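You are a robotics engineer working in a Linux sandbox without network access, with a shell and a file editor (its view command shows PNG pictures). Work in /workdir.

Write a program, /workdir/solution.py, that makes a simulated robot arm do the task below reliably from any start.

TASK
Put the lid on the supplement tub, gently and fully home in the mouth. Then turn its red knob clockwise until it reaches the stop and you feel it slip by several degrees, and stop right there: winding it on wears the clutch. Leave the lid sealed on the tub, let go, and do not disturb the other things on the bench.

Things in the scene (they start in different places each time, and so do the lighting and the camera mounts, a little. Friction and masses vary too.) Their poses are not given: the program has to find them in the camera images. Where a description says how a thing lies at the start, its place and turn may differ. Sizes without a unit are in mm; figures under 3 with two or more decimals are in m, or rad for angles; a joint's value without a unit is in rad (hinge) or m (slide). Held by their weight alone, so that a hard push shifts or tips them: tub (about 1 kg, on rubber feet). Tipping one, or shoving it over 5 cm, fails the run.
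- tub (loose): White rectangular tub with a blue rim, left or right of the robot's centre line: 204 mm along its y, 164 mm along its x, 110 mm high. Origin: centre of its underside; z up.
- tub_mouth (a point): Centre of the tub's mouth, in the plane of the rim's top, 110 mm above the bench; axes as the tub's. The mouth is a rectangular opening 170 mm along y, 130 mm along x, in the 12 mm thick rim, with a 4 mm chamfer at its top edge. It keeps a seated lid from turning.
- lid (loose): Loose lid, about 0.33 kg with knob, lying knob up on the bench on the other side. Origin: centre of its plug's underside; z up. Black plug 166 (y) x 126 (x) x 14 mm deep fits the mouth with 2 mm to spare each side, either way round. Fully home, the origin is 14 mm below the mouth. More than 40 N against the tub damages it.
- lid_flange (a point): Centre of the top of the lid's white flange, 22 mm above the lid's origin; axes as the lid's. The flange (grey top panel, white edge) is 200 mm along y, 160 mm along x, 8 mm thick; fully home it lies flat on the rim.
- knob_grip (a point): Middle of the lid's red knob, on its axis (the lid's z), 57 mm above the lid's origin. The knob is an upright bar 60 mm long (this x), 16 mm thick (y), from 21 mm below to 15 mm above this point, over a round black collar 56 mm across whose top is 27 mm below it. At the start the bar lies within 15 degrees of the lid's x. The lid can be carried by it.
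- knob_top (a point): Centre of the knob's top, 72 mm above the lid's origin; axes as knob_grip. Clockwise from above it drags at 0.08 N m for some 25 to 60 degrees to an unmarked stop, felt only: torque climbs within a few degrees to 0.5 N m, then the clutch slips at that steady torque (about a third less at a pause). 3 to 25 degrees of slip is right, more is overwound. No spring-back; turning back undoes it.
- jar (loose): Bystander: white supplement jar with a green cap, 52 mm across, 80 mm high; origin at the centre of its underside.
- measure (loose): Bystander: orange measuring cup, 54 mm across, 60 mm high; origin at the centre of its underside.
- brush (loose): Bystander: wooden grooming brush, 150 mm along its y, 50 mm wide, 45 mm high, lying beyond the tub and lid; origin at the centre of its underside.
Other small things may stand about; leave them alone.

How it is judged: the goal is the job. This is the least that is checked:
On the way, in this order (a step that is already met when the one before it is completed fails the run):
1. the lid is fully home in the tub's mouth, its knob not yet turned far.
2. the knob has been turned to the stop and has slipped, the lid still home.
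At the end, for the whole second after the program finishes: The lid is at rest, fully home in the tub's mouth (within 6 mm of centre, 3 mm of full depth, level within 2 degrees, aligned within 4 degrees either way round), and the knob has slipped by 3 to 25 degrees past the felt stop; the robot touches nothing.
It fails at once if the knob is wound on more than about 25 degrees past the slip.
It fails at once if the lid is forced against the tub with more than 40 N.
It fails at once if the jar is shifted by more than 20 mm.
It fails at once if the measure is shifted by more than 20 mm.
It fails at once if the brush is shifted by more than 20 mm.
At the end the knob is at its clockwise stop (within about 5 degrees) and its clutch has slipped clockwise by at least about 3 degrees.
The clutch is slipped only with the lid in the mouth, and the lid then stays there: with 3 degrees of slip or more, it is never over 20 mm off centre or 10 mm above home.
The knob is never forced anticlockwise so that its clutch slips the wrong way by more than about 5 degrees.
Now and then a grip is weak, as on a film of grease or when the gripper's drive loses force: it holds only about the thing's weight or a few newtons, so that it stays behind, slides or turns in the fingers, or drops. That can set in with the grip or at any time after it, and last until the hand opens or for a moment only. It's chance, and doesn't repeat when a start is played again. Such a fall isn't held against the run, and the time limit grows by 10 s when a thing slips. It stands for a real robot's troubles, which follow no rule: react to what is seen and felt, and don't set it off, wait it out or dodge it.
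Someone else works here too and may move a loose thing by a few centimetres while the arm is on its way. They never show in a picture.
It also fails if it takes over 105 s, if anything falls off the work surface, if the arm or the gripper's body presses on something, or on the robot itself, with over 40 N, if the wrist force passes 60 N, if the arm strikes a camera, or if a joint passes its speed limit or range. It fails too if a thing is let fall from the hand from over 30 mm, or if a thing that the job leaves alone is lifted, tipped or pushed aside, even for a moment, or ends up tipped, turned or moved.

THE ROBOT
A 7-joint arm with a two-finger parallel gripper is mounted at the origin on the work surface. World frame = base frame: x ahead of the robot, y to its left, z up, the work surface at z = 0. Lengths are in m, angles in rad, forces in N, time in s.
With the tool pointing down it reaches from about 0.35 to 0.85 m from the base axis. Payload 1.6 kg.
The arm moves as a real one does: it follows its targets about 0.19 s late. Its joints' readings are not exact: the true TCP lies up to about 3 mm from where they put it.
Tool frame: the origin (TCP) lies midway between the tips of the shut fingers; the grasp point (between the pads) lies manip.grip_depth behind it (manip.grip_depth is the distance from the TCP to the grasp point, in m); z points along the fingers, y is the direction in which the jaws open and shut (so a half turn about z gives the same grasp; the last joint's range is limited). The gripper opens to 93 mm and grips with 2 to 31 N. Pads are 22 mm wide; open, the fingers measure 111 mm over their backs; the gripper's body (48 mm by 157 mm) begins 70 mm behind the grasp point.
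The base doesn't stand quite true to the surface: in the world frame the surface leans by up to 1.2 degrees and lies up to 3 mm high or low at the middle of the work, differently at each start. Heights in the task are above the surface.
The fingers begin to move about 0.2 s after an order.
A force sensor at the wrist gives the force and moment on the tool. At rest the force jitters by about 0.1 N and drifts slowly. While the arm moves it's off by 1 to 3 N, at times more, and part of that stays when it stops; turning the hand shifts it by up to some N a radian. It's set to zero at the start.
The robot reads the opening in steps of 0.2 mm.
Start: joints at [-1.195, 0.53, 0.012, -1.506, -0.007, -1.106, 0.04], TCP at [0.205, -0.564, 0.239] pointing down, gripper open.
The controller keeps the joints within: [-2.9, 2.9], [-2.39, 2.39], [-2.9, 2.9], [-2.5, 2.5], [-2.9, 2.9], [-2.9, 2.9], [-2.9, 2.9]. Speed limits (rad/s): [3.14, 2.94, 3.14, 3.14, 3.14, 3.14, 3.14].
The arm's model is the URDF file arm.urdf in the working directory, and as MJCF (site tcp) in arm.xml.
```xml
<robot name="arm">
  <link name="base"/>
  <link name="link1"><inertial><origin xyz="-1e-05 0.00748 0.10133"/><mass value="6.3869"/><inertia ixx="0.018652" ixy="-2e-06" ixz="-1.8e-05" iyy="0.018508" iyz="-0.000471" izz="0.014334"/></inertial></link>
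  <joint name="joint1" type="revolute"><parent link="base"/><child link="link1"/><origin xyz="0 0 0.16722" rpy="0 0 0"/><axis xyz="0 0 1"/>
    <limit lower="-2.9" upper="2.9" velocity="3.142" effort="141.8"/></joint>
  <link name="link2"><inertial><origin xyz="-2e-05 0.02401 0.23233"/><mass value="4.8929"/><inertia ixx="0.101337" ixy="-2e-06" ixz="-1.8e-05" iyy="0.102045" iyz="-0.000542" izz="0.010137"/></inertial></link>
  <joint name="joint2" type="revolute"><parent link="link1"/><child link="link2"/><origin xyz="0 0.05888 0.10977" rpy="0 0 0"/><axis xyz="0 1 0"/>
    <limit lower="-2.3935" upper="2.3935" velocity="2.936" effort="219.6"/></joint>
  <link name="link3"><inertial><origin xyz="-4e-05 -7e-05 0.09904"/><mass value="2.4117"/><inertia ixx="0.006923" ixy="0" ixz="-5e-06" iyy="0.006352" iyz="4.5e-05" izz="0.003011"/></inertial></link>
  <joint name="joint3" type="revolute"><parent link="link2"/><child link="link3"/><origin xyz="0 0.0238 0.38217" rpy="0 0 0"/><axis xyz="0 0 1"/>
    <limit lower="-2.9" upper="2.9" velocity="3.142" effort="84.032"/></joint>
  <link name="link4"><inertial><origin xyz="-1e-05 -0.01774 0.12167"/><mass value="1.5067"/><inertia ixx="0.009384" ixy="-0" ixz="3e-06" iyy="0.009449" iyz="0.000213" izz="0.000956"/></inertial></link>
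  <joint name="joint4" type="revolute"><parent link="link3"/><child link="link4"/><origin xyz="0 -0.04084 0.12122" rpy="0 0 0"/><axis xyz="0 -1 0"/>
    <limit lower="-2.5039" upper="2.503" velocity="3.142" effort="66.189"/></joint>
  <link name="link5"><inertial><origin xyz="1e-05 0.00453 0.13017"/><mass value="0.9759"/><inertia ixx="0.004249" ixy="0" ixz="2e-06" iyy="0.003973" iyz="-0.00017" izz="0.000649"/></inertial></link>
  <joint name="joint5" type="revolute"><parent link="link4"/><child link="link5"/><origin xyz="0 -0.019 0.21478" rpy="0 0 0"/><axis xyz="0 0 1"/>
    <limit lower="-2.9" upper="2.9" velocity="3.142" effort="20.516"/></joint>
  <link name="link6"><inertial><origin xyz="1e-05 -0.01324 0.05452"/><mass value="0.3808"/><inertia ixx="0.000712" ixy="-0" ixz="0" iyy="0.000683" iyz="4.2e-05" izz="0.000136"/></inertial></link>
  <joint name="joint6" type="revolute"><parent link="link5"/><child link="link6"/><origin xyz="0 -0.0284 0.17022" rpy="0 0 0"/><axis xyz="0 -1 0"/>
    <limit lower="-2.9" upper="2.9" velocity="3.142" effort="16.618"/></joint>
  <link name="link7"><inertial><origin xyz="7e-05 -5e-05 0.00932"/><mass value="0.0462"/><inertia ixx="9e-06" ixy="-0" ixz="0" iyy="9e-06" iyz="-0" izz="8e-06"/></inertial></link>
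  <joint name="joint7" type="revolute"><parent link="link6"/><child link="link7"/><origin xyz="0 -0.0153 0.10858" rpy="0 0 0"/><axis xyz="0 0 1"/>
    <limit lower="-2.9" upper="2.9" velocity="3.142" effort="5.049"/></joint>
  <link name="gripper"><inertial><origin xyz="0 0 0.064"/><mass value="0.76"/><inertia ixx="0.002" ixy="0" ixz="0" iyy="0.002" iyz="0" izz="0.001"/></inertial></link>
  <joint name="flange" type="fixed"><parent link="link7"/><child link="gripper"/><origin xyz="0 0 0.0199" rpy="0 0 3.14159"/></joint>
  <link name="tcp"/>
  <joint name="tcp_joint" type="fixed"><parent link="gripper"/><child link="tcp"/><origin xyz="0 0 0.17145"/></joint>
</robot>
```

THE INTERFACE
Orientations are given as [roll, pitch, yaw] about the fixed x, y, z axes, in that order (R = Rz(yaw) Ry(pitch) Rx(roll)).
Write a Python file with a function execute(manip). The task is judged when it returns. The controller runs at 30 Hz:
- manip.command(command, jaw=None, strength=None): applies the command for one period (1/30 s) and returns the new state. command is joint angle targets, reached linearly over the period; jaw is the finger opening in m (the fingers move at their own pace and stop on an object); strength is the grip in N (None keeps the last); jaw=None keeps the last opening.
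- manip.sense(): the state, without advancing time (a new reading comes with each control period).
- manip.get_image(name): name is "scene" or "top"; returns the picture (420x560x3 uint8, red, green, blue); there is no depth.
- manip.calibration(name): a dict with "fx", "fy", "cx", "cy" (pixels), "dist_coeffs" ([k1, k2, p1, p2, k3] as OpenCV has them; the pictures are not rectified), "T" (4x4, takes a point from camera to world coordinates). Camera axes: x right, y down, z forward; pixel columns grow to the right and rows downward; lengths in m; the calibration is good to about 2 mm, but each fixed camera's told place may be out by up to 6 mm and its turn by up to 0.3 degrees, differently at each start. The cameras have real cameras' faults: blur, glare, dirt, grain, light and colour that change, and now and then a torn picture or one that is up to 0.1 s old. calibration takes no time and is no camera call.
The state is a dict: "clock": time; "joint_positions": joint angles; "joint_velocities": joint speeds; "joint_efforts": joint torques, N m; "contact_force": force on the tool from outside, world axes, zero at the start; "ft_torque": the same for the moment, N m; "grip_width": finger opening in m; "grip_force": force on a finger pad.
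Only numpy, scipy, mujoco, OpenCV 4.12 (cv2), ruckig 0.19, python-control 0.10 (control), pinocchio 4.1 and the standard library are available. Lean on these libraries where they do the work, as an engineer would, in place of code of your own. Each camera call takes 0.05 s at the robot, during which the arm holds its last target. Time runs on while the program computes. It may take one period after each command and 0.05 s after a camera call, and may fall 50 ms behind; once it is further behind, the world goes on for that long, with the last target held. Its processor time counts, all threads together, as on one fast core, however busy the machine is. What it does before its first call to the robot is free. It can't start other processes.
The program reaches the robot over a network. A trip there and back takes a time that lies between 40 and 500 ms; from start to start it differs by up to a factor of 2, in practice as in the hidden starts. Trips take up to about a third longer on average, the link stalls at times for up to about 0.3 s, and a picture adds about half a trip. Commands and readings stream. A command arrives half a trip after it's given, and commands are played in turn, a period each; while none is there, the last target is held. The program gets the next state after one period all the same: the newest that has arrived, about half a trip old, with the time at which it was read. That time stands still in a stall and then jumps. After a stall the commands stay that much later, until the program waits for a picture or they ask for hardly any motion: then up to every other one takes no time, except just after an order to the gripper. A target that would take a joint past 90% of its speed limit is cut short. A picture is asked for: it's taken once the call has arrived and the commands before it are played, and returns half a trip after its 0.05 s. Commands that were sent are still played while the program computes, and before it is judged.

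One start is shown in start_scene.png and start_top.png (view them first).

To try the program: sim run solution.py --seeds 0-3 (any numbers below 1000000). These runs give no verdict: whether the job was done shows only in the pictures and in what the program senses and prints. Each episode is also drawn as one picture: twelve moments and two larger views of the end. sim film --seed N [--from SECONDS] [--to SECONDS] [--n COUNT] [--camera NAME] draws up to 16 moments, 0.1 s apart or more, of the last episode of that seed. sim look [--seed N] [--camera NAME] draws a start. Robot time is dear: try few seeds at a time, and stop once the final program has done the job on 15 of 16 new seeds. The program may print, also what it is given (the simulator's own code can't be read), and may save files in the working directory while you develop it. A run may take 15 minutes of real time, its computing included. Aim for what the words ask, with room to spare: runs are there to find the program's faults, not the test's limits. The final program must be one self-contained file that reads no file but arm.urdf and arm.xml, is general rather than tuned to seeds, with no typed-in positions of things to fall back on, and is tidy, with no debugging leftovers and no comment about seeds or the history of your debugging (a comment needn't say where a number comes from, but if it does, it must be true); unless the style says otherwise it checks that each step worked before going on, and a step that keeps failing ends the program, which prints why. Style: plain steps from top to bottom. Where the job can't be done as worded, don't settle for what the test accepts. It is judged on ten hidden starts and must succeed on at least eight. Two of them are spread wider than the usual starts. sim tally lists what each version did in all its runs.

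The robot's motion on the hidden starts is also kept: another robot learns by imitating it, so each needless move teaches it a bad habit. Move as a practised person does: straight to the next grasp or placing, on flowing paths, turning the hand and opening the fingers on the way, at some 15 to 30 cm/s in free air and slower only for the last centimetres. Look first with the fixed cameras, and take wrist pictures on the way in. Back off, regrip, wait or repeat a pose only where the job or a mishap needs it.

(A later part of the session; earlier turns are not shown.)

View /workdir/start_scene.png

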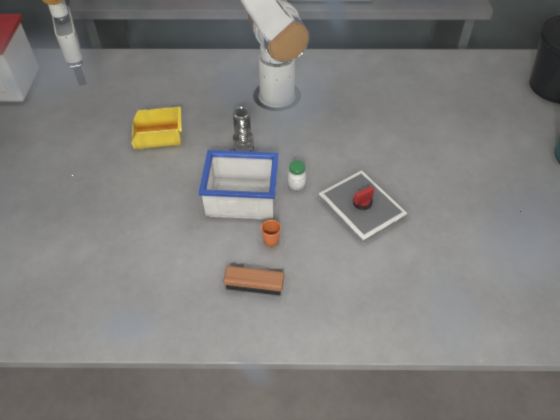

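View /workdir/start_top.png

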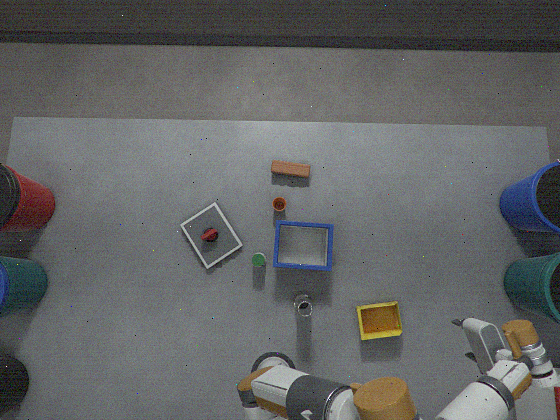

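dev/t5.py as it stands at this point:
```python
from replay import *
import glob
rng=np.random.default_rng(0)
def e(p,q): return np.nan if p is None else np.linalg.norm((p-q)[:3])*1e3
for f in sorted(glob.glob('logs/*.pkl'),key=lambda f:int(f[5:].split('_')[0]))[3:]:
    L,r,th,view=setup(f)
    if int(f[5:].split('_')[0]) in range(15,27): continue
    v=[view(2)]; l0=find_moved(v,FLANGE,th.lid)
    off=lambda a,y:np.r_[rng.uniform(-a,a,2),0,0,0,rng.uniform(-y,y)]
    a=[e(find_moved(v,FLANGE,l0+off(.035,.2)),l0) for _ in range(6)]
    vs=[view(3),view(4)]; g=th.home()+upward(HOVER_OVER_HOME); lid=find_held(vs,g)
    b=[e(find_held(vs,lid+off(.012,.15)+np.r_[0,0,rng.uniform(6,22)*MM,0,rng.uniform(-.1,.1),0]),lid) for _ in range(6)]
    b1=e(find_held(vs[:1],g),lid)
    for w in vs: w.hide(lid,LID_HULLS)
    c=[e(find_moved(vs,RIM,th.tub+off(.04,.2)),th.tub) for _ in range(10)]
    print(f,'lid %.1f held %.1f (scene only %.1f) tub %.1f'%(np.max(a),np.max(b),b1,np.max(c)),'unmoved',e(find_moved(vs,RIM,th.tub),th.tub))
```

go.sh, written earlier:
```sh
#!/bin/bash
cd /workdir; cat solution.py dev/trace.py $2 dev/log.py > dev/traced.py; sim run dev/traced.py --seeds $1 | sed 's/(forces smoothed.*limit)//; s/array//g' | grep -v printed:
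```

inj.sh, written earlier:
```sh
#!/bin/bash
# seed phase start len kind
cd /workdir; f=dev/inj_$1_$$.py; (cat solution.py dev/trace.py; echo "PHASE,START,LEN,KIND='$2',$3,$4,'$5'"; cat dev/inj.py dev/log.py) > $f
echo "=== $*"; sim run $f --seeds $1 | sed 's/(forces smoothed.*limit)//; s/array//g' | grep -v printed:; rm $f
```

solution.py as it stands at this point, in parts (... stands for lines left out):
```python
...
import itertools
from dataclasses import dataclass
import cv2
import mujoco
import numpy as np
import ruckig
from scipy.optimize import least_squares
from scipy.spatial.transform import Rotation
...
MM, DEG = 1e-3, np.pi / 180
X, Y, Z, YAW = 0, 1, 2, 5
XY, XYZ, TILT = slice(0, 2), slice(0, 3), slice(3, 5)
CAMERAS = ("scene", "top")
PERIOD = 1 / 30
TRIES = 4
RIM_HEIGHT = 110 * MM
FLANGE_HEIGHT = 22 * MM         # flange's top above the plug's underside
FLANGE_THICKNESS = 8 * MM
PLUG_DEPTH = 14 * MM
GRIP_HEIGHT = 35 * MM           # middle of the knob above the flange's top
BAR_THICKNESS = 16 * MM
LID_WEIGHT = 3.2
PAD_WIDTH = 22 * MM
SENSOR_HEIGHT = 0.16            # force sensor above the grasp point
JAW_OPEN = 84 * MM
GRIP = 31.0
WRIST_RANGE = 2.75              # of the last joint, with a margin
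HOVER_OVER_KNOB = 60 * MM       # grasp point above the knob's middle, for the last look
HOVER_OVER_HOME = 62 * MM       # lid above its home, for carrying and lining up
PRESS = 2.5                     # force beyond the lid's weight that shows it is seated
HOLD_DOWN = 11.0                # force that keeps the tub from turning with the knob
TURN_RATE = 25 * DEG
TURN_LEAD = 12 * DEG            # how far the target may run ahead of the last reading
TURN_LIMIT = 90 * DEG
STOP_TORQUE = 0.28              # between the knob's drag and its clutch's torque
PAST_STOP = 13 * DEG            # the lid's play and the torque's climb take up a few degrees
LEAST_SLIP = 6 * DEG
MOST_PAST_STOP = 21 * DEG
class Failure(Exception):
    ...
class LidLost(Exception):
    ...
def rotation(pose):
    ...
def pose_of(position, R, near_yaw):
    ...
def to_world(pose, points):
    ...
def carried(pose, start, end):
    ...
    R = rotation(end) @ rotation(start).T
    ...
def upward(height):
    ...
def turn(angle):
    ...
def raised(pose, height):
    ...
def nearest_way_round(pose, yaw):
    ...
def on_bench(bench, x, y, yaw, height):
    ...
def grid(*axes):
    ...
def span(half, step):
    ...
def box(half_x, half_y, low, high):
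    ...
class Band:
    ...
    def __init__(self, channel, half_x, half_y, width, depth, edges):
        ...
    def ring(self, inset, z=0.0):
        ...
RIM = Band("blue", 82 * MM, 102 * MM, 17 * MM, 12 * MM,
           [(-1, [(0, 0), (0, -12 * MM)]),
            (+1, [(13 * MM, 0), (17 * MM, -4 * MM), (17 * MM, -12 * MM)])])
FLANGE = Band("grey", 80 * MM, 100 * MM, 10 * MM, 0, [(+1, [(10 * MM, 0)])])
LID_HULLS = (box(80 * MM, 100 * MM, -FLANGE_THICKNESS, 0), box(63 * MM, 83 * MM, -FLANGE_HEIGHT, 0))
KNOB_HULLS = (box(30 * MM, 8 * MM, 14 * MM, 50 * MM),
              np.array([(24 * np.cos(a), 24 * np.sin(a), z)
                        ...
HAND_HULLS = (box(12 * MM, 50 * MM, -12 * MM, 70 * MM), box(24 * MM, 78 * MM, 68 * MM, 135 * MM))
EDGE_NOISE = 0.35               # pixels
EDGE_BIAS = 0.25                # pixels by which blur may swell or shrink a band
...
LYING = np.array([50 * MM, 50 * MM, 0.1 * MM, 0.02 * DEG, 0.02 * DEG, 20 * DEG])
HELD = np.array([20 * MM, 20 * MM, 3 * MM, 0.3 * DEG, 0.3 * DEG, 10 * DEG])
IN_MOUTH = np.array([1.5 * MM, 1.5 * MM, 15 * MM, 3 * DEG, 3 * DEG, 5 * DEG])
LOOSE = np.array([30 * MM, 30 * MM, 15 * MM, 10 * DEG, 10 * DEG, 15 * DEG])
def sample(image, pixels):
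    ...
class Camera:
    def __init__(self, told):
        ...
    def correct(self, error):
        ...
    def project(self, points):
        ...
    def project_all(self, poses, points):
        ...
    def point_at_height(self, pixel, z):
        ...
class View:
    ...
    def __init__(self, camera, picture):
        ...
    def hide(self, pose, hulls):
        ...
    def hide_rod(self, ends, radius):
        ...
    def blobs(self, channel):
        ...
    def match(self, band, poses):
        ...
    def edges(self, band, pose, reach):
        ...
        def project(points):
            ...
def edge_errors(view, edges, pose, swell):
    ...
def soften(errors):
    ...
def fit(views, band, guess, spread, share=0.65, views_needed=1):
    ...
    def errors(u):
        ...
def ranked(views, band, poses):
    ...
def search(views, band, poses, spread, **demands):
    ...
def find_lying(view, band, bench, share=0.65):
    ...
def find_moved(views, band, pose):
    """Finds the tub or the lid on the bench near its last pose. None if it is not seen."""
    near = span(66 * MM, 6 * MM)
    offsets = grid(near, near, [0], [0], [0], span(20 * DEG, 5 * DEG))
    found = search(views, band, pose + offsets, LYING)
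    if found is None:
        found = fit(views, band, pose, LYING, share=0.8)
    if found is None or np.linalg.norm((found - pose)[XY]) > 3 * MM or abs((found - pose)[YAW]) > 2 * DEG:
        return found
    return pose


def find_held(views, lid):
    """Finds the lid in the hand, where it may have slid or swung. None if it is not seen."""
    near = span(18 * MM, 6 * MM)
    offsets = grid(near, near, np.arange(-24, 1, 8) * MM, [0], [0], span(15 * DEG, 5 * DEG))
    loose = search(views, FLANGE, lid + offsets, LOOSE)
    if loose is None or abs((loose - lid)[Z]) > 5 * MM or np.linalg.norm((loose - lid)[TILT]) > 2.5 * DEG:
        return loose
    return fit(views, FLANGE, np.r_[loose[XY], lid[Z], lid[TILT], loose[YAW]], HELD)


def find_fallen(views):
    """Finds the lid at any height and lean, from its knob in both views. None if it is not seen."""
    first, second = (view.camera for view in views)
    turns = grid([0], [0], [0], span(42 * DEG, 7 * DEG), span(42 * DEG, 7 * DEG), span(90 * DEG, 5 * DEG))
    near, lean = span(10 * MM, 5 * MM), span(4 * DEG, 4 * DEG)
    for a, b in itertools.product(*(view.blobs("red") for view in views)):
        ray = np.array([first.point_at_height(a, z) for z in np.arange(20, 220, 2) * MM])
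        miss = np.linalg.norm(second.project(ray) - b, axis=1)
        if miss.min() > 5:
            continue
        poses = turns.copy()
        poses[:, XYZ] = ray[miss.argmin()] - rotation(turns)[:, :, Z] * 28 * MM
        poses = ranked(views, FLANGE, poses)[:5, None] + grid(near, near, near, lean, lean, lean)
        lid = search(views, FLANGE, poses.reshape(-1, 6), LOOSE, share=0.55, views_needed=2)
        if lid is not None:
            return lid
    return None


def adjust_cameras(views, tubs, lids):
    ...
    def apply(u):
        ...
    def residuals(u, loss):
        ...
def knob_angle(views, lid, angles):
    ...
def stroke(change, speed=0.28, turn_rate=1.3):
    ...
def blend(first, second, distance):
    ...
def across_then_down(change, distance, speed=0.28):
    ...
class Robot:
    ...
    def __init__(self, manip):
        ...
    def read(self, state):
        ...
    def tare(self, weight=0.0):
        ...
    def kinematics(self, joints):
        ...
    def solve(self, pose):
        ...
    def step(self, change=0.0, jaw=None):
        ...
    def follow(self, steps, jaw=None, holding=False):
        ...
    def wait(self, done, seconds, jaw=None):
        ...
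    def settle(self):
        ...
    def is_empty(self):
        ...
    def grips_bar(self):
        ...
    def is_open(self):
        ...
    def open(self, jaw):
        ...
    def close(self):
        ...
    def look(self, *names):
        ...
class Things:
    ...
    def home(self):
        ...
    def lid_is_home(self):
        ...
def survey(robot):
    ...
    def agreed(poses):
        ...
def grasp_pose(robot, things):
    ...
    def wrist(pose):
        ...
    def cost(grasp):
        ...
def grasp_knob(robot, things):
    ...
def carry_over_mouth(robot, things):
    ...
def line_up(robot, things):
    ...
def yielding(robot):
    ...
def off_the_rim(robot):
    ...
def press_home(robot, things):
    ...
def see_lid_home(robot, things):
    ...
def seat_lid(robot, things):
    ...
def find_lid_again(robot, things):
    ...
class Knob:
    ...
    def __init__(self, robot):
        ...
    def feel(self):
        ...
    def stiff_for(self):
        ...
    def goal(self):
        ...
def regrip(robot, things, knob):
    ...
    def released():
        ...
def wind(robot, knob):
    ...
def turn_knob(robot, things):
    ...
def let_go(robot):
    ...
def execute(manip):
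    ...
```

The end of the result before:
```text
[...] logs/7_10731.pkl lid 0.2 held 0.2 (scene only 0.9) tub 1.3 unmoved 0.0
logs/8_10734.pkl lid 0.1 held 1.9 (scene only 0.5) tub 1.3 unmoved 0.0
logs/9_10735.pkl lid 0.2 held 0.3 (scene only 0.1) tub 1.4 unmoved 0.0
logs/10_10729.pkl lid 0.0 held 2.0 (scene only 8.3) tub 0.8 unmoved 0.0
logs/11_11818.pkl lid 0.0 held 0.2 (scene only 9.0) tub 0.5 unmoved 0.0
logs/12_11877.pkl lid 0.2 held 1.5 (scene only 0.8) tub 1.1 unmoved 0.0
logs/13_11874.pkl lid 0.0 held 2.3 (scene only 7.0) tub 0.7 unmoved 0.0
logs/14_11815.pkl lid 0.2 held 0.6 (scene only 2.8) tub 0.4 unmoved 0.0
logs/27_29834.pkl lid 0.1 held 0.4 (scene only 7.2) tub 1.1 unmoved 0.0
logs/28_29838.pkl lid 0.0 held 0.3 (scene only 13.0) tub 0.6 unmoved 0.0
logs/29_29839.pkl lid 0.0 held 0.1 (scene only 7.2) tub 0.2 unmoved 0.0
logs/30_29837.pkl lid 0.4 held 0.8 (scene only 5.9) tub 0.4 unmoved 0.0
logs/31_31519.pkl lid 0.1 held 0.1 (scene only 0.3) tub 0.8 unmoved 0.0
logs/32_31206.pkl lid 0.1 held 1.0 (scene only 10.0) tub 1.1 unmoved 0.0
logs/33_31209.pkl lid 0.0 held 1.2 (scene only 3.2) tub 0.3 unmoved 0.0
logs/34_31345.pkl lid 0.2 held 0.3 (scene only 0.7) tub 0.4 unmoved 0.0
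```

```bash
cd /workdir; cat > dev/t7.py <<'E'
import pickle,glob,cv2,numpy as np
n=0;bad=[]
def shifts(a,b):
    a,b=[cv2.GaussianBlur(cv2.cvtColor(x,cv2.COLOR_RGB2GRAY).astype(np.float32),(0,0),1) for x in(a,b)]
    a,b=[cv2.Sobel(x,-1,1,0) for x in(a,b)]; out=[]
    for r in range(0,420,20):
        sc=[np.sum(a[r:r+20]*np.roll(b[r:r+20],s,1)) for s in range(-30,31)]; k=np.argmax(sc)
        q=sc[k]/np.sqrt(np.sum(a[r:r+20]**2)*np.sum(b[r:r+20]**2)); out.append(k-30 if q>.55 and sc[k]>1.15*sc[30] else 0)
    return out
sets=[]
for f in glob.glob('data/*.pkl'): sets+=[(f,v) for v in pickle.load(open(f,'rb'))['im'].values()]
for f in glob.glob('logs/*.pkl'):
    L=pickle.load(open(f,'rb')); sets+=[(f,[i[2] for i in L['ims'] if i[0]==c]) for c in('scene','top')]
for f,ims in sets:
    n+=len(ims)
    for j,b in enumerate(ims[1:]):
        s=shifts(ims[0],b)
        if np.count_nonzero(s)>=2: print(f,j+1,[int(x) for x in s]); bad.append(np.hstack([ims[0],b]))
print(n)
if bad: cv2.imwrite('pics/z.png',np.vstack(bad[:3])[...,::-1])
E
python dev/t7.py
```

```text
logs/5_7373.pkl 1 [0, 0, 0, 0, 0, 0, 0, 0, 0, 0, 1, 1, 0, 0, 0, 0, 0, 0, 0, 0, 0]
logs/29_29839.pkl 1 [0, 0, 0, 0, 0, 0, 0, 0, 0, 6, 6, 0, 0, 0, 0, 0, 0, 0, 0, 0, 0]
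logs/28_29838.pkl 1 [0, 0, 0, 0, 0, 0, 0, 0, 0, -2, -3, 0, 0, 0, 0, 0, 0, 0, 0, 0, 0]
logs/16_18799.pkl 1 [0, 0, 0, 0, 0, 0, 0, 0, 0, 0, 0, 5, 5, 0, 0, 0, 0, 0, 0, 0, 0]
logs/16_18799.pkl 2 [0, 0, 0, 0, 0, 0, 0, 0, 0, 0, 5, 5, 5, 0, 0, 0, 0, 0, 0, 0, 0]
logs/16_18799.pkl 3 [0, 0, 0, 0, 0, 0, 0, 0, 0, 0, 0, 5, 5, 0, 0, 0, 0, 0, 0, 0, 0]
logs/0_4684.pkl 1 [0, 0, 0, 0, 0, 0, 0, 0, 0, 0, 1, 1, 0, 0, 0, 0, 0, 0, 0, 0, 0]
logs/13_11874.pkl 1 [0, 0, 0, 0, 0, 0, 0, 0, 0, 0, 0, 5, 5, 0, 0, 0, 0, 0, 0, 0, 0]
346
```

```bash
cd /workdir; python - <<'E'
s=open('/workdir/solution.py').read()
i,j=s.index("def find_held"),s.index("def find_fallen")
s=s[:i]+'''def find_held(views, lid):
    """Finds the lid in the hand, where it may have slid or swung. None if it is not seen."""
    near, yaws = span(18 * MM, 6 * MM), span(15 * DEG, 5 * DEG)
    slid = grid(near, near, np.arange(-24, 1, 8) * MM, [0], [0], yaws)
    loose = search(views, FLANGE, lid + slid, LOOSE)
    if loose is not None:
        stereo = fit(views, FLANGE, loose, LOOSE, views_needed=2) is not None
        height_noise = 5 * MM if stereo else 14 * MM
        if abs((loose - lid)[Z]) > height_noise or np.linalg.norm((loose - lid)[TILT]) > 2.5 * DEG:
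            return loose
    firm = search(views, FLANGE, lid + grid(near, near, [0], [0], [0], yaws), HELD)
    return loose if firm is None else firm


'''+s[j:]
open('/workdir/solution.py','w').write(s)
E
OMP_NUM_THREADS=1 python dev/t5.py; sed -n '405,$p' solution.py; awk 'length>110' solution.py
```

```text
logs/3_7376.pkl lid 0.1 held 0.2 (scene only 0.9) tub 1.5 unmoved 0.0
logs/4_7370.pkl lid 0.2 held 0.5 (scene only 0.8) tub 0.7 unmoved 0.0
logs/5_7373.pkl lid 0.0 held 1.5 (scene only 0.6) tub 0.2 unmoved 0.0
logs/6_7374.pkl lid 0.0 held 0.2 (scene only 0.2) tub 0.8 unmoved 0.0
logs/7_10731.pkl lid 0.2 held 0.2 (scene only 0.8) tub 1.4 unmoved 0.0
logs/8_10734.pkl lid 0.1 held 1.9 (scene only 0.4) tub 1.3 unmoved 0.0
logs/9_10735.pkl lid 0.2 held 0.3 (scene only 0.1) tub 1.4 unmoved 0.0
logs/10_10729.pkl lid 0.0 held 2.0 (scene only 0.2) tub 0.8 unmoved 0.0
logs/11_11818.pkl lid 0.0 held 0.2 (scene only 0.6) tub 0.5 unmoved 0.0
logs/12_11877.pkl lid 0.2 held 1.5 (scene only 0.8) tub 1.1 unmoved 0.0
logs/13_11874.pkl lid 0.0 held 2.3 (scene only 3.2) tub 0.7 unmoved 0.0
logs/14_11815.pkl lid 0.2 held 0.6 (scene only 2.6) tub 0.4 unmoved 0.0
logs/27_29834.pkl lid 0.1 held 0.4 (scene only 0.7) tub 1.1 unmoved 0.0
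logs/28_29838.pkl lid 0.0 held 0.3 (scene only 1.1) tub 0.6 unmoved 0.0
logs/29_29839.pkl lid 0.0 held 0.2 (scene only 0.8) tub 0.2 unmoved 0.0
logs/30_29837.pkl lid 0.4 held 0.8 (scene only 1.6) tub 0.4 unmoved 0.0
logs/31_31519.pkl lid 0.1 held 0.1 (scene only 0.3) tub 0.8 unmoved 0.0
logs/32_31206.pkl lid 0.1 held 0.9 (scene only 2.1) tub 1.1 unmoved 0.0
logs/33_31209.pkl lid 0.0 held 1.2 (scene only 3.0) tub 0.3 unmoved 0.0
logs/34_31345.pkl lid 0.2 held 0.3 (scene only 0.7) tub 0.4 unmoved 0.0
    return apply(u)


def knob_angle(views, lid, angles):
    """The one of these turns of the knob on the lid whose outline best matches the red seen."""
    scores = np.zeros(len(angles))
    for view in views:
        corner = np.round(view.camera.project(raised(lid, GRIP_HEIGHT)[XYZ])) - 20
        patch = grid(np.arange(160), np.arange(160))[:, ::-1].reshape(160, 160, 2) / 4 + corner
        red = sample(view.channels["red"], patch)
        red = np.clip(red / max(np.percentile(red, 97), 0.05), 0, 0.8) - 0.4
        red *= sample(view.clear, patch)
        for i, angle in enumerate(angles):
            outline = np.zeros(red.shape, np.uint8)
            for hull in KNOB_HULLS:
                pixels = (view.camera.project(to_world(lid + turn(angle), hull)) - corner) * 4
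                cv2.fillConvexPoly(outline, cv2.convexHull((pixels * 16).astype(np.int32)), 1, shift=4)
            scores[i] += red[outline > 0].sum()
    return angles[scores.argmax()]


# ------------------------------------------------------------------ motion

def stroke(change, speed=0.28, turn_rate=1.3):
    """Steps, one per period, of a straight jerk-limited move by this change of pose."""
    cruise_time = max(np.linalg.norm(change[XYZ]) / speed, np.linalg.norm(change[3:]) / turn_rate, 1e-3)
    limits, profile = ruckig.InputParameter(1), ruckig.Trajectory(1)
    limits.target_position = [cruise_time]
    limits.max_velocity, limits.max_acceleration, limits.max_jerk = [1.0], [3.0], [15.0]
    ruckig.Ruckig(1).calculate(limits, profile)
    times = np.linspace(0, profile.duration, int(np.ceil(profile.duration / PERIOD)) + 1)
    return np.outer(np.diff([profile.at_time(t)[0][0] for t in times]) / cruise_time, change)


def blend(first, second, distance):
    """Joins two moves: the second sets in when the first has this distance left to go."""
    left = np.cumsum(np.linalg.norm(first[::-1, XYZ], axis=1))
    start = len(first) - min(np.searchsorted(left, distance), len(second))
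    steps = np.zeros((start + len(second), 6))
    steps[:len(first)] = first
    steps[start:] += second
    return steps


def across_then_down(change, distance, speed=0.28):
    """A level move that flows into a vertical one when it has this distance left to go."""
    down = upward(change[Z])
    return blend(stroke(change - down), stroke(down, speed), distance)


class Robot:
    """The arm, commanded by the pose of its grasp point, with its senses and the cameras."""

    def __init__(self, manip):
        self.manip = manip
        self.model = mujoco.MjModel.from_xml_path("arm.xml")
        self.data = mujoco.MjData(self.model)
        self.cameras = {name: Camera(manip.calibration(name)) for name in CAMERAS}
        self.force_zero, self.torque_zero = np.zeros(3), np.zeros(3)
        state = manip.sense()
        self.joints = np.array(state["joint_positions"], float)
        self.target = pose_of(*self.kinematics(self.joints), 0.0)
        self.read(state)

    def read(self, state):
        self.pose = pose_of(*self.kinematics(state["joint_positions"]), self.target[YAW])
        self.force = state["contact_force"] - self.force_zero
        self.torque = state["ft_torque"] - self.torque_zero
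        self.width, self.grip = state["grip_width"], state["grip_force"]

    def tare(self, weight=0.0):
        """Zeroes the force sensor while the hand is still and carries this weight."""
        state = self.manip.sense()
        self.force_zero = state["contact_force"] + np.array([0, 0, weight])
        self.torque_zero = np.array(state["ft_torque"])
        self.read(state)

    def kinematics(self, joints):
        self.data.qpos[:] = joints
        mujoco.mj_kinematics(self.model, self.data)
        tcp = self.data.site("tcp")
        R = tcp.xmat.reshape(3, 3) * [1, -1, -1]
        return tcp.xpos + R[:, Z] * self.manip.grip_depth, R

    def solve(self, pose):
        """Joint angles for a pose near the last one. The third joint stays as it is."""
        joints, goal, jacobian = self.joints.copy(), rotation(pose), np.zeros((6, 7))
        for _ in range(20):
            position, R = self.kinematics(joints)
            error = np.r_[pose[XYZ] - position, Rotation.from_matrix(goal @ R.T).as_rotvec()]
            if np.abs(error).max() < 1e-5:
                return joints
            mujoco.mj_comPos(self.model, self.data)
            mujoco.mj_jac(self.model, self.data, jacobian[:3], jacobian[3:], position,
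                          self.model.body("gripper").id)
            jacobian[:, 2] = 0
            joints += np.linalg.lstsq(jacobian, error, rcond=1e-4)[0]
        raise Failure("a pose is out of the arm's reach")

    def step(self, change=0.0, jaw=None):
        self.target = self.target + change
        self.joints = self.solve(self.target)
        self.read(self.manip.command(self.joints, jaw=jaw, strength=None if jaw is None else GRIP))

    def follow(self, steps, jaw=None, holding=False):
        for i, change in enumerate(steps):
            self.step(change, None if i else jaw)
            if holding and self.is_empty():
                for share in np.linspace(0.8, 0, 5):
                    self.step(change * share, JAW_OPEN)
                raise LidLost("the lid slipped out of the fingers")

    def wait(self, done, seconds, jaw=None):
        """Holds still until done() is true. False if that takes too long."""
        for i in range(round(seconds / PERIOD)):
            self.step(jaw=None if i else jaw)
            if done():
                return True
        return False

    def settle(self):
        self.wait(lambda: np.linalg.norm((self.pose - self.target)[XYZ]) < 2 * MM, 1.5)

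    def is_empty(self):
        return self.width < BAR_THICKNESS / 2

    def grips_bar(self):
        return abs(self.width - BAR_THICKNESS) < 1.2 * MM and self.grip > 0.7 * GRIP

    def is_open(self):
        return self.width > BAR_THICKNESS + 12 * MM and self.grip < 0.5

    def open(self, jaw):
        if not self.wait(self.is_open, 3.0, jaw):
            raise Failure("the fingers do not open")

    def close(self):
        """Shuts the fingers. True if they hold the bar firmly, flat between the pads."""
        self.wait(lambda: self.grip > 0.5 or self.is_empty(), 3.0, jaw=0.0)
        return self.wait(self.grips_bar, 0.6)

    def look(self, *names):
        """Views from the named cameras, with the arm masked out."""
        views = [View(self.cameras[name], self.manip.get_image(name)) for name in names]
        self.kinematics(self.joints)
        links = self.data.xpos[2:9]
        wrist = links[4] + np.outer([-0.055, 0.02], self.data.xaxis[5])
        for view in views:
            view.hide(self.target, HAND_HULLS)
            view.hide_rod(wrist, 0.032)
            for i, radius in enumerate((0.07, 0.06, 0.042, 0.032, 0.03, 0.025)):
                view.hide_rod(links[i:i + 2], radius)
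        return views


# ------------------------------------------------------------------ steps

@dataclass
class Things:
    """What is known of the bench, the tub, the lid and the knob's turn on the lid."""
    bench: np.ndarray
    tub: np.ndarray
    lid: np.ndarray
    knob: float

    def home(self):
        """The lid's pose when it is fully home, the way round that is nearer."""
        return nearest_way_round(raised(self.tub, FLANGE_THICKNESS), self.lid[YAW])

    def lid_is_home(self):
        error = self.lid - self.home()
        return (np.linalg.norm(error[XY]) < 6 * MM and -7 * MM < error[Z] < 4 * MM
                and np.linalg.norm(error[TILT]) < 2.5 * DEG and abs(error[YAW]) < 8 * DEG)


def survey(robot):
    """Finds the tub, the lid and the knob with both cameras before the arm moves."""
    def agreed(poses):
        found = [pose for pose in poses if pose is not None]
        return len(found) if found and np.linalg.norm((found[0] - found[-1])[XY]) < 45 * MM else 0

    for attempt in range(TRIES):
        views = robot.look(*CAMERAS)
        tubs = [find_lying(view, RIM, np.zeros(3)) for view in views]
        lids = [find_lying(view, FLANGE, np.zeros(3)) for view in views]
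        if min(agreed(tubs), agreed(lids)) >= (2 if attempt == 0 else 1):
            bench, tub, lid = adjust_cameras(views, tubs, lids)
            return Things(bench, tub, lid, knob_angle(views, lid, span(16 * DEG, 2 * DEG)))
    raise Failure("the cameras do not show both the tub and the lid")


def grasp_pose(robot, things):
    """The grasp on the knob that needs least turning and leaves the wrist room to wind it."""
    def wrist(pose):
        return np.arctan2(pose[Y], pose[X]) - pose[YAW]

    def cost(grasp):
        seated = wrist(carried(grasp, things.lid, things.home()))
        widest = max(abs(wrist(grasp)), abs(seated), abs(seated + TURN_LIMIT))
        return max(widest, WRIST_RANGE), abs((grasp - robot.target)[YAW])

    nearest = nearest_way_round(raised(things.lid, GRIP_HEIGHT) + turn(things.knob), robot.target[YAW])
    return min((nearest + turn(k * np.pi) for k in (-1, 0, 1)), key=cost)


def grasp_knob(robot, things):
    """Goes to the knob, looks whether anything has been moved, and takes hold of it."""
    hover = raised(grasp_pose(robot, things), HOVER_OVER_KNOB)
    robot.follow(across_then_down(hover - robot.target, 0.12), JAW_OPEN)
    for names in (CAMERAS[:1], CAMERAS):
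        views = robot.look(*names)
        lid = find_moved(views, FLANGE, things.lid)
        if lid is not None:
            things.lid = lid
            break
    else:
        raise LidLost("the lid is not where it was")
    robot.tare()

    grasp = nearest_way_round(raised(things.lid, GRIP_HEIGHT) + turn(things.knob), robot.target[YAW])
    hover = raised(grasp, HOVER_OVER_KNOB)
    robot.follow(blend(stroke(hover - robot.target), stroke(grasp - hover, 0.15), 10 * MM))
    if not robot.close():
        print("The grip on the knob is weak; taking a fresh hold.")
        robot.open(JAW_OPEN)
        if not robot.close():
            raise LidLost("the fingers did not get a firm hold of the knob")


def carry_over_mouth(robot, things):
    """Lifts the lid clear of everything on the bench and brings it over the mouth."""
    start = robot.target
    change = carried(start, things.lid, things.home() + upward(HOVER_OVER_HOME)) - start
    rise = upward(max(change[Z], 0) + 0.13 * np.linalg.norm(change[TILT]))
    robot.follow(blend(stroke(rise), stroke(change - rise), 35 * MM), holding=True)
    things.lid = carried(things.lid, start, robot.target)


def line_up(robot, things):
    """Measures the held lid and the mouth in the same pictures, and follows a moved tub."""
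    for _ in range(TRIES):
        robot.settle()
        views = robot.look(*CAMERAS)
        robot.tare(LID_WEIGHT)
        if robot.is_empty():
            raise LidLost("the lid slipped out of the fingers")
        lid = find_held(views, things.lid)
        if lid is None:
            continue
        things.lid = lid
        for view in views:
            view.hide(lid, LID_HULLS)
        tub = find_moved(views, RIM, things.tub)
        if tub is None:
            continue
        moved, things.tub = np.linalg.norm((tub - things.tub)[XY]), tub
        if moved < 12 * MM:
            return
        print(f"The tub has been moved by {moved / MM:.0f} mm.")
        carry_over_mouth(robot, things)
    raise Failure("the cameras do not show the held lid and the tub's mouth")


def yielding(robot):
    """One period's step that gives way to a sideways force."""
    force = robot.force[XY]
    excess = force * max(0.0, 1 - 0.8 / max(np.linalg.norm(force), 0.1))
    return np.r_[np.clip(0.35 * excess, -5, 5) * MM * PERIOD, 0, 0, 0, 0]


def off_the_rim(robot):
    """One period's step away from the side on which the plug touches the rim, easing the load."""
    depth = SENSOR_HEIGHT + GRIP_HEIGHT + FLANGE_HEIGHT
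    force, torque = robot.force, robot.torque
    side = np.array([-torque[Y] - depth * force[X], torque[X] - depth * force[Y]])
    away = -side / max(np.linalg.norm(side), 0.1) * 3 * MM
    return np.r_[away, np.clip(0.25 * force[Z], 0, 2) * MM, 0, 0, 0] * PERIOD


def press_home(robot, things):
    """Lowers the lid into the mouth, feeling its way past the rim, until it bears firmly."""
    home = carried(robot.target, things.lid, things.home())
    entry = min(robot.target[Z], home[Z] + PLUG_DEPTH + 2.5 * MM)
    change = np.r_[home[XY], entry, home[3:]] - robot.target
    robot.follow(across_then_down(change, 10 * MM, 0.12), holding=True)

    seated = caught = 0.0
    for _ in range(round(12 / PERIOD)):
        height = robot.pose[Z] - home[Z]
        touching, pressed = robot.force[Z] > -LID_WEIGHT / 2, robot.force[Z] > PRESS
        on_rim = touching and height > 5 * MM
        caught += PERIOD * on_rim
        seated = seated + PERIOD if pressed and not on_rim else 0.0
        if seated > 0.15 or caught > 4.0 or height < -7 * MM:
            return
        step = yielding(robot)
        if on_rim:
            step += off_the_rim(robot)
        elif not pressed:
            # Readings come late, so the target may lead them only by what the arm can give.
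            near = robot.target[Z] - home[Z] < 1.5 * MM
            speed, lead = (2.5 * MM, 1.8 * MM) if near else (7 * MM, 3.5 * MM)
            room = robot.target[Z] - (min(robot.pose[Z], entry) - lead)
            step[Z] = -np.clip(room / 0.12, 0, 1.5 * MM if touching else speed) * PERIOD
        robot.follow([step], holding=True)


def see_lid_home(robot, things):
    """Looks at the lid on the tub and tells whether it is fully home."""
    for names in (CAMERAS[:1], CAMERAS):
        views = robot.look(*names)
        heights = grid([0], [0], np.arange(0, 21, 4) * MM, [0], [0], [0])
        lid = search(views, FLANGE, things.home() + heights, IN_MOUTH)
        if lid is not None:
            things.lid = lid
            if things.lid_is_home():
                return True
    return False


def seat_lid(robot, things):
    """Brings the held lid fully home, lifting it off again if it has caught on the rim."""
    for _ in range(TRIES):
        if not things.lid_is_home():
            carry_over_mouth(robot, things)
            line_up(robot, things)
        start, lid = robot.target, things.lid
        press_home(robot, things)
        things.lid = carried(lid, start, robot.target)
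        if see_lid_home(robot, things):
            return
        print("The lid is not fully home; seating it again.")
    raise Failure("the lid does not go fully home")


def find_lid_again(robot, things):
    """Opens the hand, draws it back and finds where the lid has come to rest."""
    robot.open(JAW_OPEN)
    robot.follow(stroke(upward(max(0.24 - robot.target[Z], 0))))
    robot.settle()
    for attempt in range(TRIES):
        views = robot.look(*CAMERAS)
        lid = find_fallen(views)
        if lid is None:
            lid = find_lying(views[0], FLANGE, things.bench, share=0.85)
        if lid is not None:
            things.lid, things.knob = lid, knob_angle(views, lid, span(90 * DEG, 2 * DEG))
            for view in views:
                view.hide(lid, LID_HULLS)
            tub = find_moved(views, RIM, things.tub)
            things.tub = things.tub if tub is None else tub
            return
        if attempt == 0:
            side = np.copysign(0.95, robot.target[Y])
            aside = np.array([0.5 * np.cos(side), 0.5 * np.sin(side), 0.28, 0, 0, side / 2])
            robot.follow(stroke(aside - robot.target))
            robot.settle()
    raise Failure("the lid cannot be found lying knob up")


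class Knob:
    """Keeps track of the knob's yaw, and of where its stop and its clutch have been felt."""

    def __init__(self, robot):
        self.robot = robot
        self.yaw = self.start = self.last_free = self.last_stiff = robot.pose[YAW]
        self.first_stiff = None
        self.doubtful = 0.0     # turned stiffly without holding down: the tub may have gone along

    def feel(self):
        robot = self.robot
        if robot.grip < 0.5:
            return
        # In a weak grip the bar lags behind the hand and prises the pads apart.
        self.yaw = robot.pose[YAW] + np.clip((robot.width - BAR_THICKNESS) / PAD_WIDTH, 0, 0.6)
        if robot.torque[Z] > STOP_TORQUE:
            if self.first_stiff is None:
                self.first_stiff = self.yaw
            if robot.force[Z] < HOLD_DOWN / 3:
                self.doubtful += max(self.last_stiff - self.yaw, 0)
            self.last_stiff = min(self.last_stiff, self.yaw)
        elif self.first_stiff is None or (robot.grips_bar() and self.stiff_for() < 1 * DEG
                                          and self.yaw < self.first_stiff - 2 * DEG):
            self.last_free = self.last_stiff = self.yaw
            self.first_stiff, self.doubtful = None, 0.0

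    def stiff_for(self):
        return 0.0 if self.first_stiff is None else self.first_stiff - self.last_stiff

    def goal(self):
        if self.first_stiff is None:
            return self.start - TURN_LIMIT
        goal = min(self.last_free - PAST_STOP, self.first_stiff - LEAST_SLIP) - self.doubtful
        return max(goal, self.last_free - MOST_PAST_STOP)


def regrip(robot, things, knob):
    """Opens the fingers, squares them to the knob and takes a fresh hold of its middle."""
    def released():
        knob.feel()
        return robot.grip < 0.5

    robot.wait(released, 2.0, jaw=50 * MM)
    robot.open(50 * MM)
    height = raised(things.home(), GRIP_HEIGHT)[Z]
    robot.follow(stroke(upward(height - robot.target[Z]) + turn(knob.yaw - robot.target[YAW]), 0.1))
    robot.close()


def wind(robot, knob):
    """Turns the knob to its goal. False if the grip gives way first.

    The hand holds the lid down, and gives way sideways so as to turn about the knob's own axis.
    """
    height, rate = robot.pose[Z], 0.0
    for _ in range(round(12 / PERIOD)):
        knob.feel()
        if not robot.grips_bar() or robot.pose[Z] < height - 3 * MM:
            return False
        if robot.pose[YAW] < knob.goal() + 1.5 * DEG:
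            return True
        room = robot.target[YAW] - max(knob.goal(), robot.pose[YAW] - TURN_LEAD)
        allowed = TURN_RATE * np.interp(robot.force[Z] / HOLD_DOWN, [0.35, 0.65], [0, 1])
        rate = np.clip(room / 0.07, 0, min(rate + 4 * TURN_RATE * PERIOD, allowed))
        rise = max(0.11 * MM * (robot.force[Z] - HOLD_DOWN) * PERIOD,
                   robot.pose[Z] - 4 * MM - robot.target[Z])
        robot.step(yielding(robot) + upward(rise) + turn(-rate * PERIOD))
    raise Failure("the knob does not turn")


def turn_knob(robot, things):
    """Turns the knob clockwise to its stop and on until the clutch has slipped a little."""
    knob = Knob(robot)
    for _ in range(TRIES):
        if wind(robot, knob):
            if knob.stiff_for() < 3 * DEG:
                raise Failure("the knob's clutch was not felt to slip")
            return
        print("The grip on the knob is weak; taking a fresh hold.")
        regrip(robot, things, knob)
    raise Failure("the knob keeps slipping in the fingers")


def let_go(robot):
    robot.open(50 * MM)
    robot.follow(stroke(upward(80 * MM), 0.2))


def execute(manip):
    try:
        robot = Robot(manip)
        things = survey(robot)

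        for _ in range(TRIES):
            try:
                grasp_knob(robot, things)
                seat_lid(robot, things)
                break
            except LidLost as mishap:
                print(f"Looking for the lid again: {mishap}.")
                find_lid_again(robot, things)
        else:
            raise Failure("the lid keeps getting away")

        try:
            turn_knob(robot, things)
        finally:
            let_go(robot)
        if not see_lid_home(robot, things):
            raise Failure("the lid is not seen fully home after letting go")
        print("The lid is home and the clutch has slipped.")
    except Failure as reason:
        print(f"Stopped: {reason}.")
```

```bash
cd /workdir; python - <<'E'
s=open('/workdir/solution.py').read()
a="            things.lid, things.knob = lid, knob_angle(views, lid, span(90 * DEG, 2 * DEG))\n"
assert a in s
s=s.replace(a,"            things.lid = lid\n            things.knob = knob_angle(views, lid, things.knob + span(24 * DEG, 2 * DEG))\n")
s=s.replace('''def let_go(robot):
''','''def let_go(robot):
    """Opens the fingers and lifts them clear of the knob."""
''')
s=s.replace("    def see","    def see")
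open('/workdir/solution.py','w').write(s)
E
cat > dev/fake_off.py <<'E'

_fh=find_held; _n=[0]
def find_held(v,l):
    p=_fh(v,l); _n[0]+=1
    return p+(np.array([.009,-.004,0,0,0,0]) if p[1]<0 else np.array([-.002,.005,0,0,0,.03]))*(_n[0]==1)
E
dev/go.sh 106-107 dev/fake_off.py; dev/inj.sh 103 carry_over_mouth 30 2 loose
```

```text
seed 106: ran (34.33 s, 0.19 s of it while the program computed)
  peaks : {'wrist_N': 13.71, 'joint_speed': 0.37}
      survey (([ 489.2, -234.9,  107.8,    0.5,   -0.5,   -1.4]), ([625. , 150.2, -56.2]), 14) 
      find_moved ('grey', ([0., 0., 0., 0., 0., 0.])) (0.06)
      find_held [-4.5 -5.9  0.3 -0.   0.   0.3] (0.15)
      find_moved ('blue', ([0., 0., 0., 0., 0., 0.])) (0.12)
      pressed at [ 4.7 -5.1 11.5 -0.  -0.  -0. ] [-1.4  0.1 -0.2]
      see_lid_home (False, ([-2.2, -1.7, 13.1,  0.1,  0.8,  0.1])) 
    The lid is not fully home; seating it again.
      find_held [-0.8 -0.4 -0.9 -0.1 -0.1 -0.2] (0.14)
      find_moved ('blue', ([0., 0., 0., 0., 0., 0.])) (0.12)
      pressed at [ 0.2 -0.1 -0.5 -0.  -0.   0. ] [-2.3  1.4  7.4]
      see_lid_home (True, ([-0.1, -0. , -0.9,  0.2, -0.6,  0.2])) 
      knob: free for 57.4, stiff for 11.1, target past free 13.0, torque 0.51
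      see_lid_home (True, ([-0.3,  1. , -1.8,  0.1, -0.5, -0.5])) 
    The lid is home and the clutch has slipped.
    LOG /workdir/logs/36_5521.pkl
seed 107: ran (25.53 s, 0.07 s of it while the program computed)
  peaks : {'wrist_N': 17.18, 'joint_speed': 0.15}
      survey (([572.5,  95.8, 109.5,  -0.2,   0.4,   9.4]), ([ 632.7, -305.2,  -60. ]), -8) 
      find_moved ('grey', ([0., 0., 0., 0., 0., 0.])) (0.06)
      find_held [-3.6 -7.4 -0.2 -0.  -0.   0.2] (0.15)
      find_moved ('blue', ([0., 0., 0., 0., 0., 0.])) (0.14)
      pressed at [-2.9  3.6 -0.9  0.  -0.   0. ] [-2.5  0.6  6.7]
      see_lid_home (True, ([-0.1, -0.8,  0.2,  0. ,  0.2, -0.1])) 
      knob: free for 34.0, stiff for 11.2, target past free 13.0, torque 0.53
      see_lid_home (True, ([ 0.1,  0.5, -0.8, -0. ,  0.1, -1.3])) 
    The lid is home and the clutch has slipped.
    LOG /workdir/logs/35_5522.pkl
seed 106 drawn, picture: /workdir/pics/film_54_106.png
seed 107 drawn, picture: /workdir/pics/film_54_107.png
2 run
=== 103 carry_over_mouth 30 2 loose
seed 103: ran (35.28 s, 0.23 s of it while the program computed)
  peaks : {'wrist_N': 16.77, 'joint_speed': 0.25}; upsets: ['lid was moved 18 mm at 4.0 s']
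      survey (([ 450.8, -173.9,  108.6,    0. ,   -0.5,   14.7]), ([445.9,  78.8,   5.1]), 0) 
      find_moved ('grey', ([  0. , -17.9,   0. ,   0. ,  -0. ,  -0.1])) (0.05)
    Looking for the lid again: the lid slipped out of the fingers.
      find_fallen [458.3  41.8  20.2   0.3  -0.9  10.1] (0.44)
      find_moved ('blue', ([0., 0., 0., 0., 0., 0.])) (0.12)
      find_moved ('grey', ([0., 0., 0., 0., 0., 0.])) (0.04)
      find_held [-1.4  0.2 -1.4 -0.1  0.1 -0.3] (0.11)
      find_moved ('blue', ([0., 0., 0., 0., 0., 0.])) (0.09)
      pressed at [-0.8 -4.1 -1.7 -0.   0.  -0. ] [-2.8  0.8  9.2]
      see_lid_home (True, ([ 0.5, -3.8,  0.1,  0.1, -0.1, -0.9])) 
      knob: free for 44.1, stiff for 11.3, target past free 13.0, torque 0.49
      see_lid_home (True, ([ 0.4, -3.1, -0.9, -0. , -0.2, -1.7])) 
    The lid is home and the clutch has slipped.
    LOG /workdir/logs/37_7415.pkl
seed 103 drawn, picture: /workdir/pics/film_55_103.png
1 run
```

```bash
cd /workdir; sed -i 's/np.linalg.norm((found - pose)\[XY\]) > 3 \* MM/np.linalg.norm((found - pose)[XY]) > 2 * MM/' solution.py; sim run solution.py --seeds 200-207 | sed 's/(forces smoothed.*limit)//' | grep -v printed:
```

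```text
seed 200: ran (22.15 s, 0.05 s of it while the program computed)
  peaks : {'wrist_N': 14.08, 'joint_speed': 0.35}
    The lid is home and the clutch has slipped.
seed 201: ran (20.52 s, 0.16 s of it while the program computed)
  peaks : {'wrist_N': 13.61, 'joint_speed': 0.17}
    The lid is home and the clutch has slipped.
seed 202: ran (22.34 s, 0.06 s of it while the program computed)
  peaks : {'wrist_N': 14.94, 'joint_speed': 0.19}
    The lid is home and the clutch has slipped.
seed 203: ran (27.87 s, 0.07 s of it while the program computed)
  peaks : {'wrist_N': 12.85, 'joint_speed': 0.25}; upsets: ['lid was moved 23 mm at 4.8 s']
    The lid is home and the clutch has slipped.
seed 204: ran (22.86 s, 0.06 s of it while the program computed)
  peaks : {'wrist_N': 15.27, 'joint_speed': 0.18}
    The lid is home and the clutch has slipped.
seed 205: ran (20.98 s, 0.14 s of it while the program computed)
  peaks : {'wrist_N': 14.71, 'joint_speed': 0.17}; upsets: ['lid was moved 21 mm at 3.5 s']
    The lid is home and the clutch has slipped.
seed 206: ran (24.57 s, 0.06 s of it while the program computed)
  peaks : {'wrist_N': 14.41, 'joint_speed': 0.26}; upsets: ['lid was moved 22 mm at 3.9 s']
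    The lid is home and the clutch has slipped.
seed 207: ran (20.42 s, 0.19 s of it while the program computed)
  peaks : {'wrist_N': 11.12, 'joint_speed': 0.29}; upsets: ['lid was moved 16 mm at 2.5 s']
    The lid is home and the clutch has slipped.
seed 200 drawn, picture: /workdir/pics/film_63_200.png
seed 201 drawn, picture: /workdir/pics/film_63_201.png
seed 202 drawn, picture: /workdir/pics/film_63_202.png
seed 203 drawn, picture: /workdir/pics/film_63_203.png
seed 204 drawn, picture: /workdir/pics/film_63_204.png
seed 205 drawn, picture: /workdir/pics/film_63_205.png
seed 206 drawn, picture: /workdir/pics/film_63_206.png
seed 207 drawn, picture: /workdir/pics/film_63_207.png
8 run
```

```bash
cd /workdir; sim run solution.py --seeds 208-215 | sed 's/(forces smoothed.*limit)//' | grep -v -e printed: -e drawn; python - <<'E'
import cv2,glob,numpy as np
t=[];u=[]
for s in range(200,216):
    im=cv2.imread(glob.glob(f'pics/film_*_{s}.png')[0]); 
    a=im[675+110:675+350,600+170:600+450]; b=im[225*0:225,0:300][55:175,85:225]
    o=np.hstack([cv2.resize(b,(200,171)),cv2.resize(a,(280,240))[:171]]) if 0 else np.hstack([np.vstack([cv2.resize(b,(196,168)),np.zeros((72,196,3),np.uint8)]),a])
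    cv2.putText(o,str(s),(10,215),0,.8,(0,255,255),2); t.append(o)
cv2.imwrite('pics/z.png',np.vstack([np.hstack(t[i:i+4]) for i in range(0,16,4)]))
E
sim tally | tail -25
```

View /workdir/pics/z.png

```text
seed 208: ran (26.72 s, 0.12 s of it while the program computed)
  peaks : {'wrist_N': 13.21, 'joint_speed': 0.3}
    The lid is home and the clutch has slipped.
seed 209: ran (24.98 s, 0.17 s of it while the program computed)
  peaks : {'wrist_N': 13.58, 'joint_speed': 0.35}
    The lid is home and the clutch has slipped.
seed 210: ran (25.43 s, 0.12 s of it while the program computed)
  peaks : {'wrist_N': 13.68, 'joint_speed': 0.28}; upsets: ['lid was moved 23 mm at 5.0 s']
    The lid is home and the clutch has slipped.
seed 211: ran (21.89 s, 0.15 s of it while the program computed)
  peaks : {'wrist_N': 13.77, 'joint_speed': 0.18}; upsets: ['lid was moved 22 mm at 3.3 s']
    The lid is home and the clutch has slipped.
seed 212: ran (21.98 s, 0.13 s of it while the program computed)
  peaks : {'wrist_N': 12.12, 'joint_speed': 0.49}
    The lid is home and the clutch has slipped.
seed 213: ran (24.11 s, 0.15 s of it while the program computed)
  peaks : {'wrist_N': 15.95, 'joint_speed': 0.27}
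    The lid is home and the clutch has slipped.
seed 214: ran (24.89 s, 0.17 s of it while the program computed)
  peaks : {'wrist_N': 13.17, 'joint_speed': 0.43}; upsets: ['lid was moved 24 mm at 3.6 s']
    The lid is home and the clutch has slipped.
seed 215: ran (22.62 s, 0.13 s of it while the program computed)
  peaks : {'wrist_N': 13.72, 'joint_speed': 0.18}; upsets: ['lid was moved 25 mm at 2.7 s']
    The lid is home and the clutch has slipped.
8 run
versions 1-9: 35 runs
version 10, dev/inj_4_21977.py: 1 runs, on seeds 4; peak wrist force 13 N, highest fall 27 mm, largest shift of a thing to be left alone 0 mm
version 11, dev/inj_6_22997.py: 1 runs, on seeds 6; peak wrist force 60 N, highest fall 32 mm, largest shift of a thing to be left alone 0 mm
version 12, dev/inj_7_23593.py: 1 runs, on seeds 7; peak wrist force 13 N, highest fall 0 mm, largest shift of a thing to be left alone 0 mm
version 13, dev/inj_4_24419.py: 1 runs, on seeds 4; peak wrist force 12 N, highest fall 0 mm, largest shift of a thing to be left alone 0 mm
version 14, dev/inj_6_25242.py: 1 runs, on seeds 6; peak wrist force 12 N, highest fall 0 mm, largest shift of a thing to be left alone 0 mm
version 15, dev/traced.py: 2 runs, on seeds 11-12; peak wrist force 17 N, highest fall 0 mm, largest shift of a thing to be left alone 0 mm
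version 16, dev/inj_7_28124.py: 1 runs, on seeds 7; peak wrist force 14 N, highest fall 0 mm, largest shift of a thing to be left alone 0 mm
version 17, dev/inj_5_29001.py: 1 runs, on seeds 5; peak wrist force 15 N, highest fall 0 mm, largest shift of a thing to be left alone 0 mm
version 18, dev/traced.py: 8 runs, on seeds 100-107; peak wrist force 16 N, highest fall 0 mm, largest shift of a thing to be left alone 0 mm
version 19, dev/traced.py: 2 runs, on seeds 106-107; peak wrist force 17 N, highest fall 0 mm, largest shift of a thing to be left alone 0 mm
version 20, dev/inj_103_7406.py: 1 runs, on seeds 103; peak wrist force 17 N, highest fall 53 mm, largest shift of a thing to be left alone 0 mm
version 21, solution.py as it stands: 16 runs, on seeds 200-215; peak wrist force 16 N, highest fall 0 mm, largest shift of a thing to be left alone 0 mm
```

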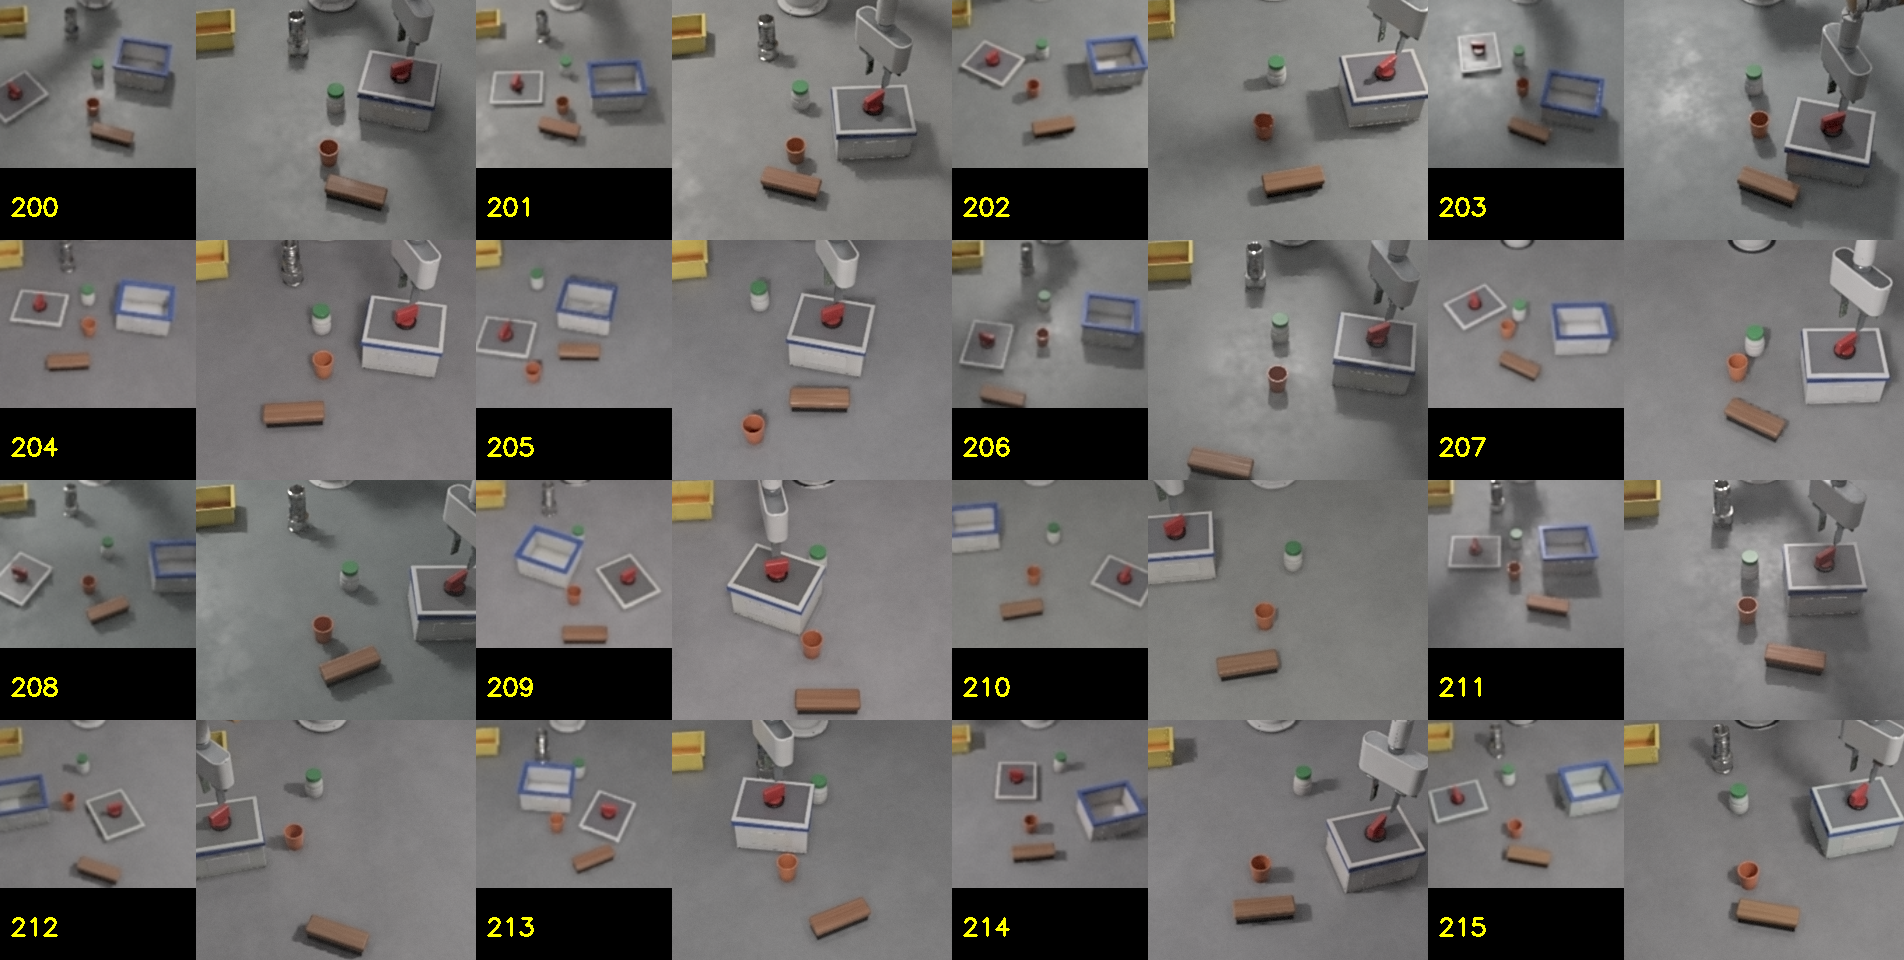

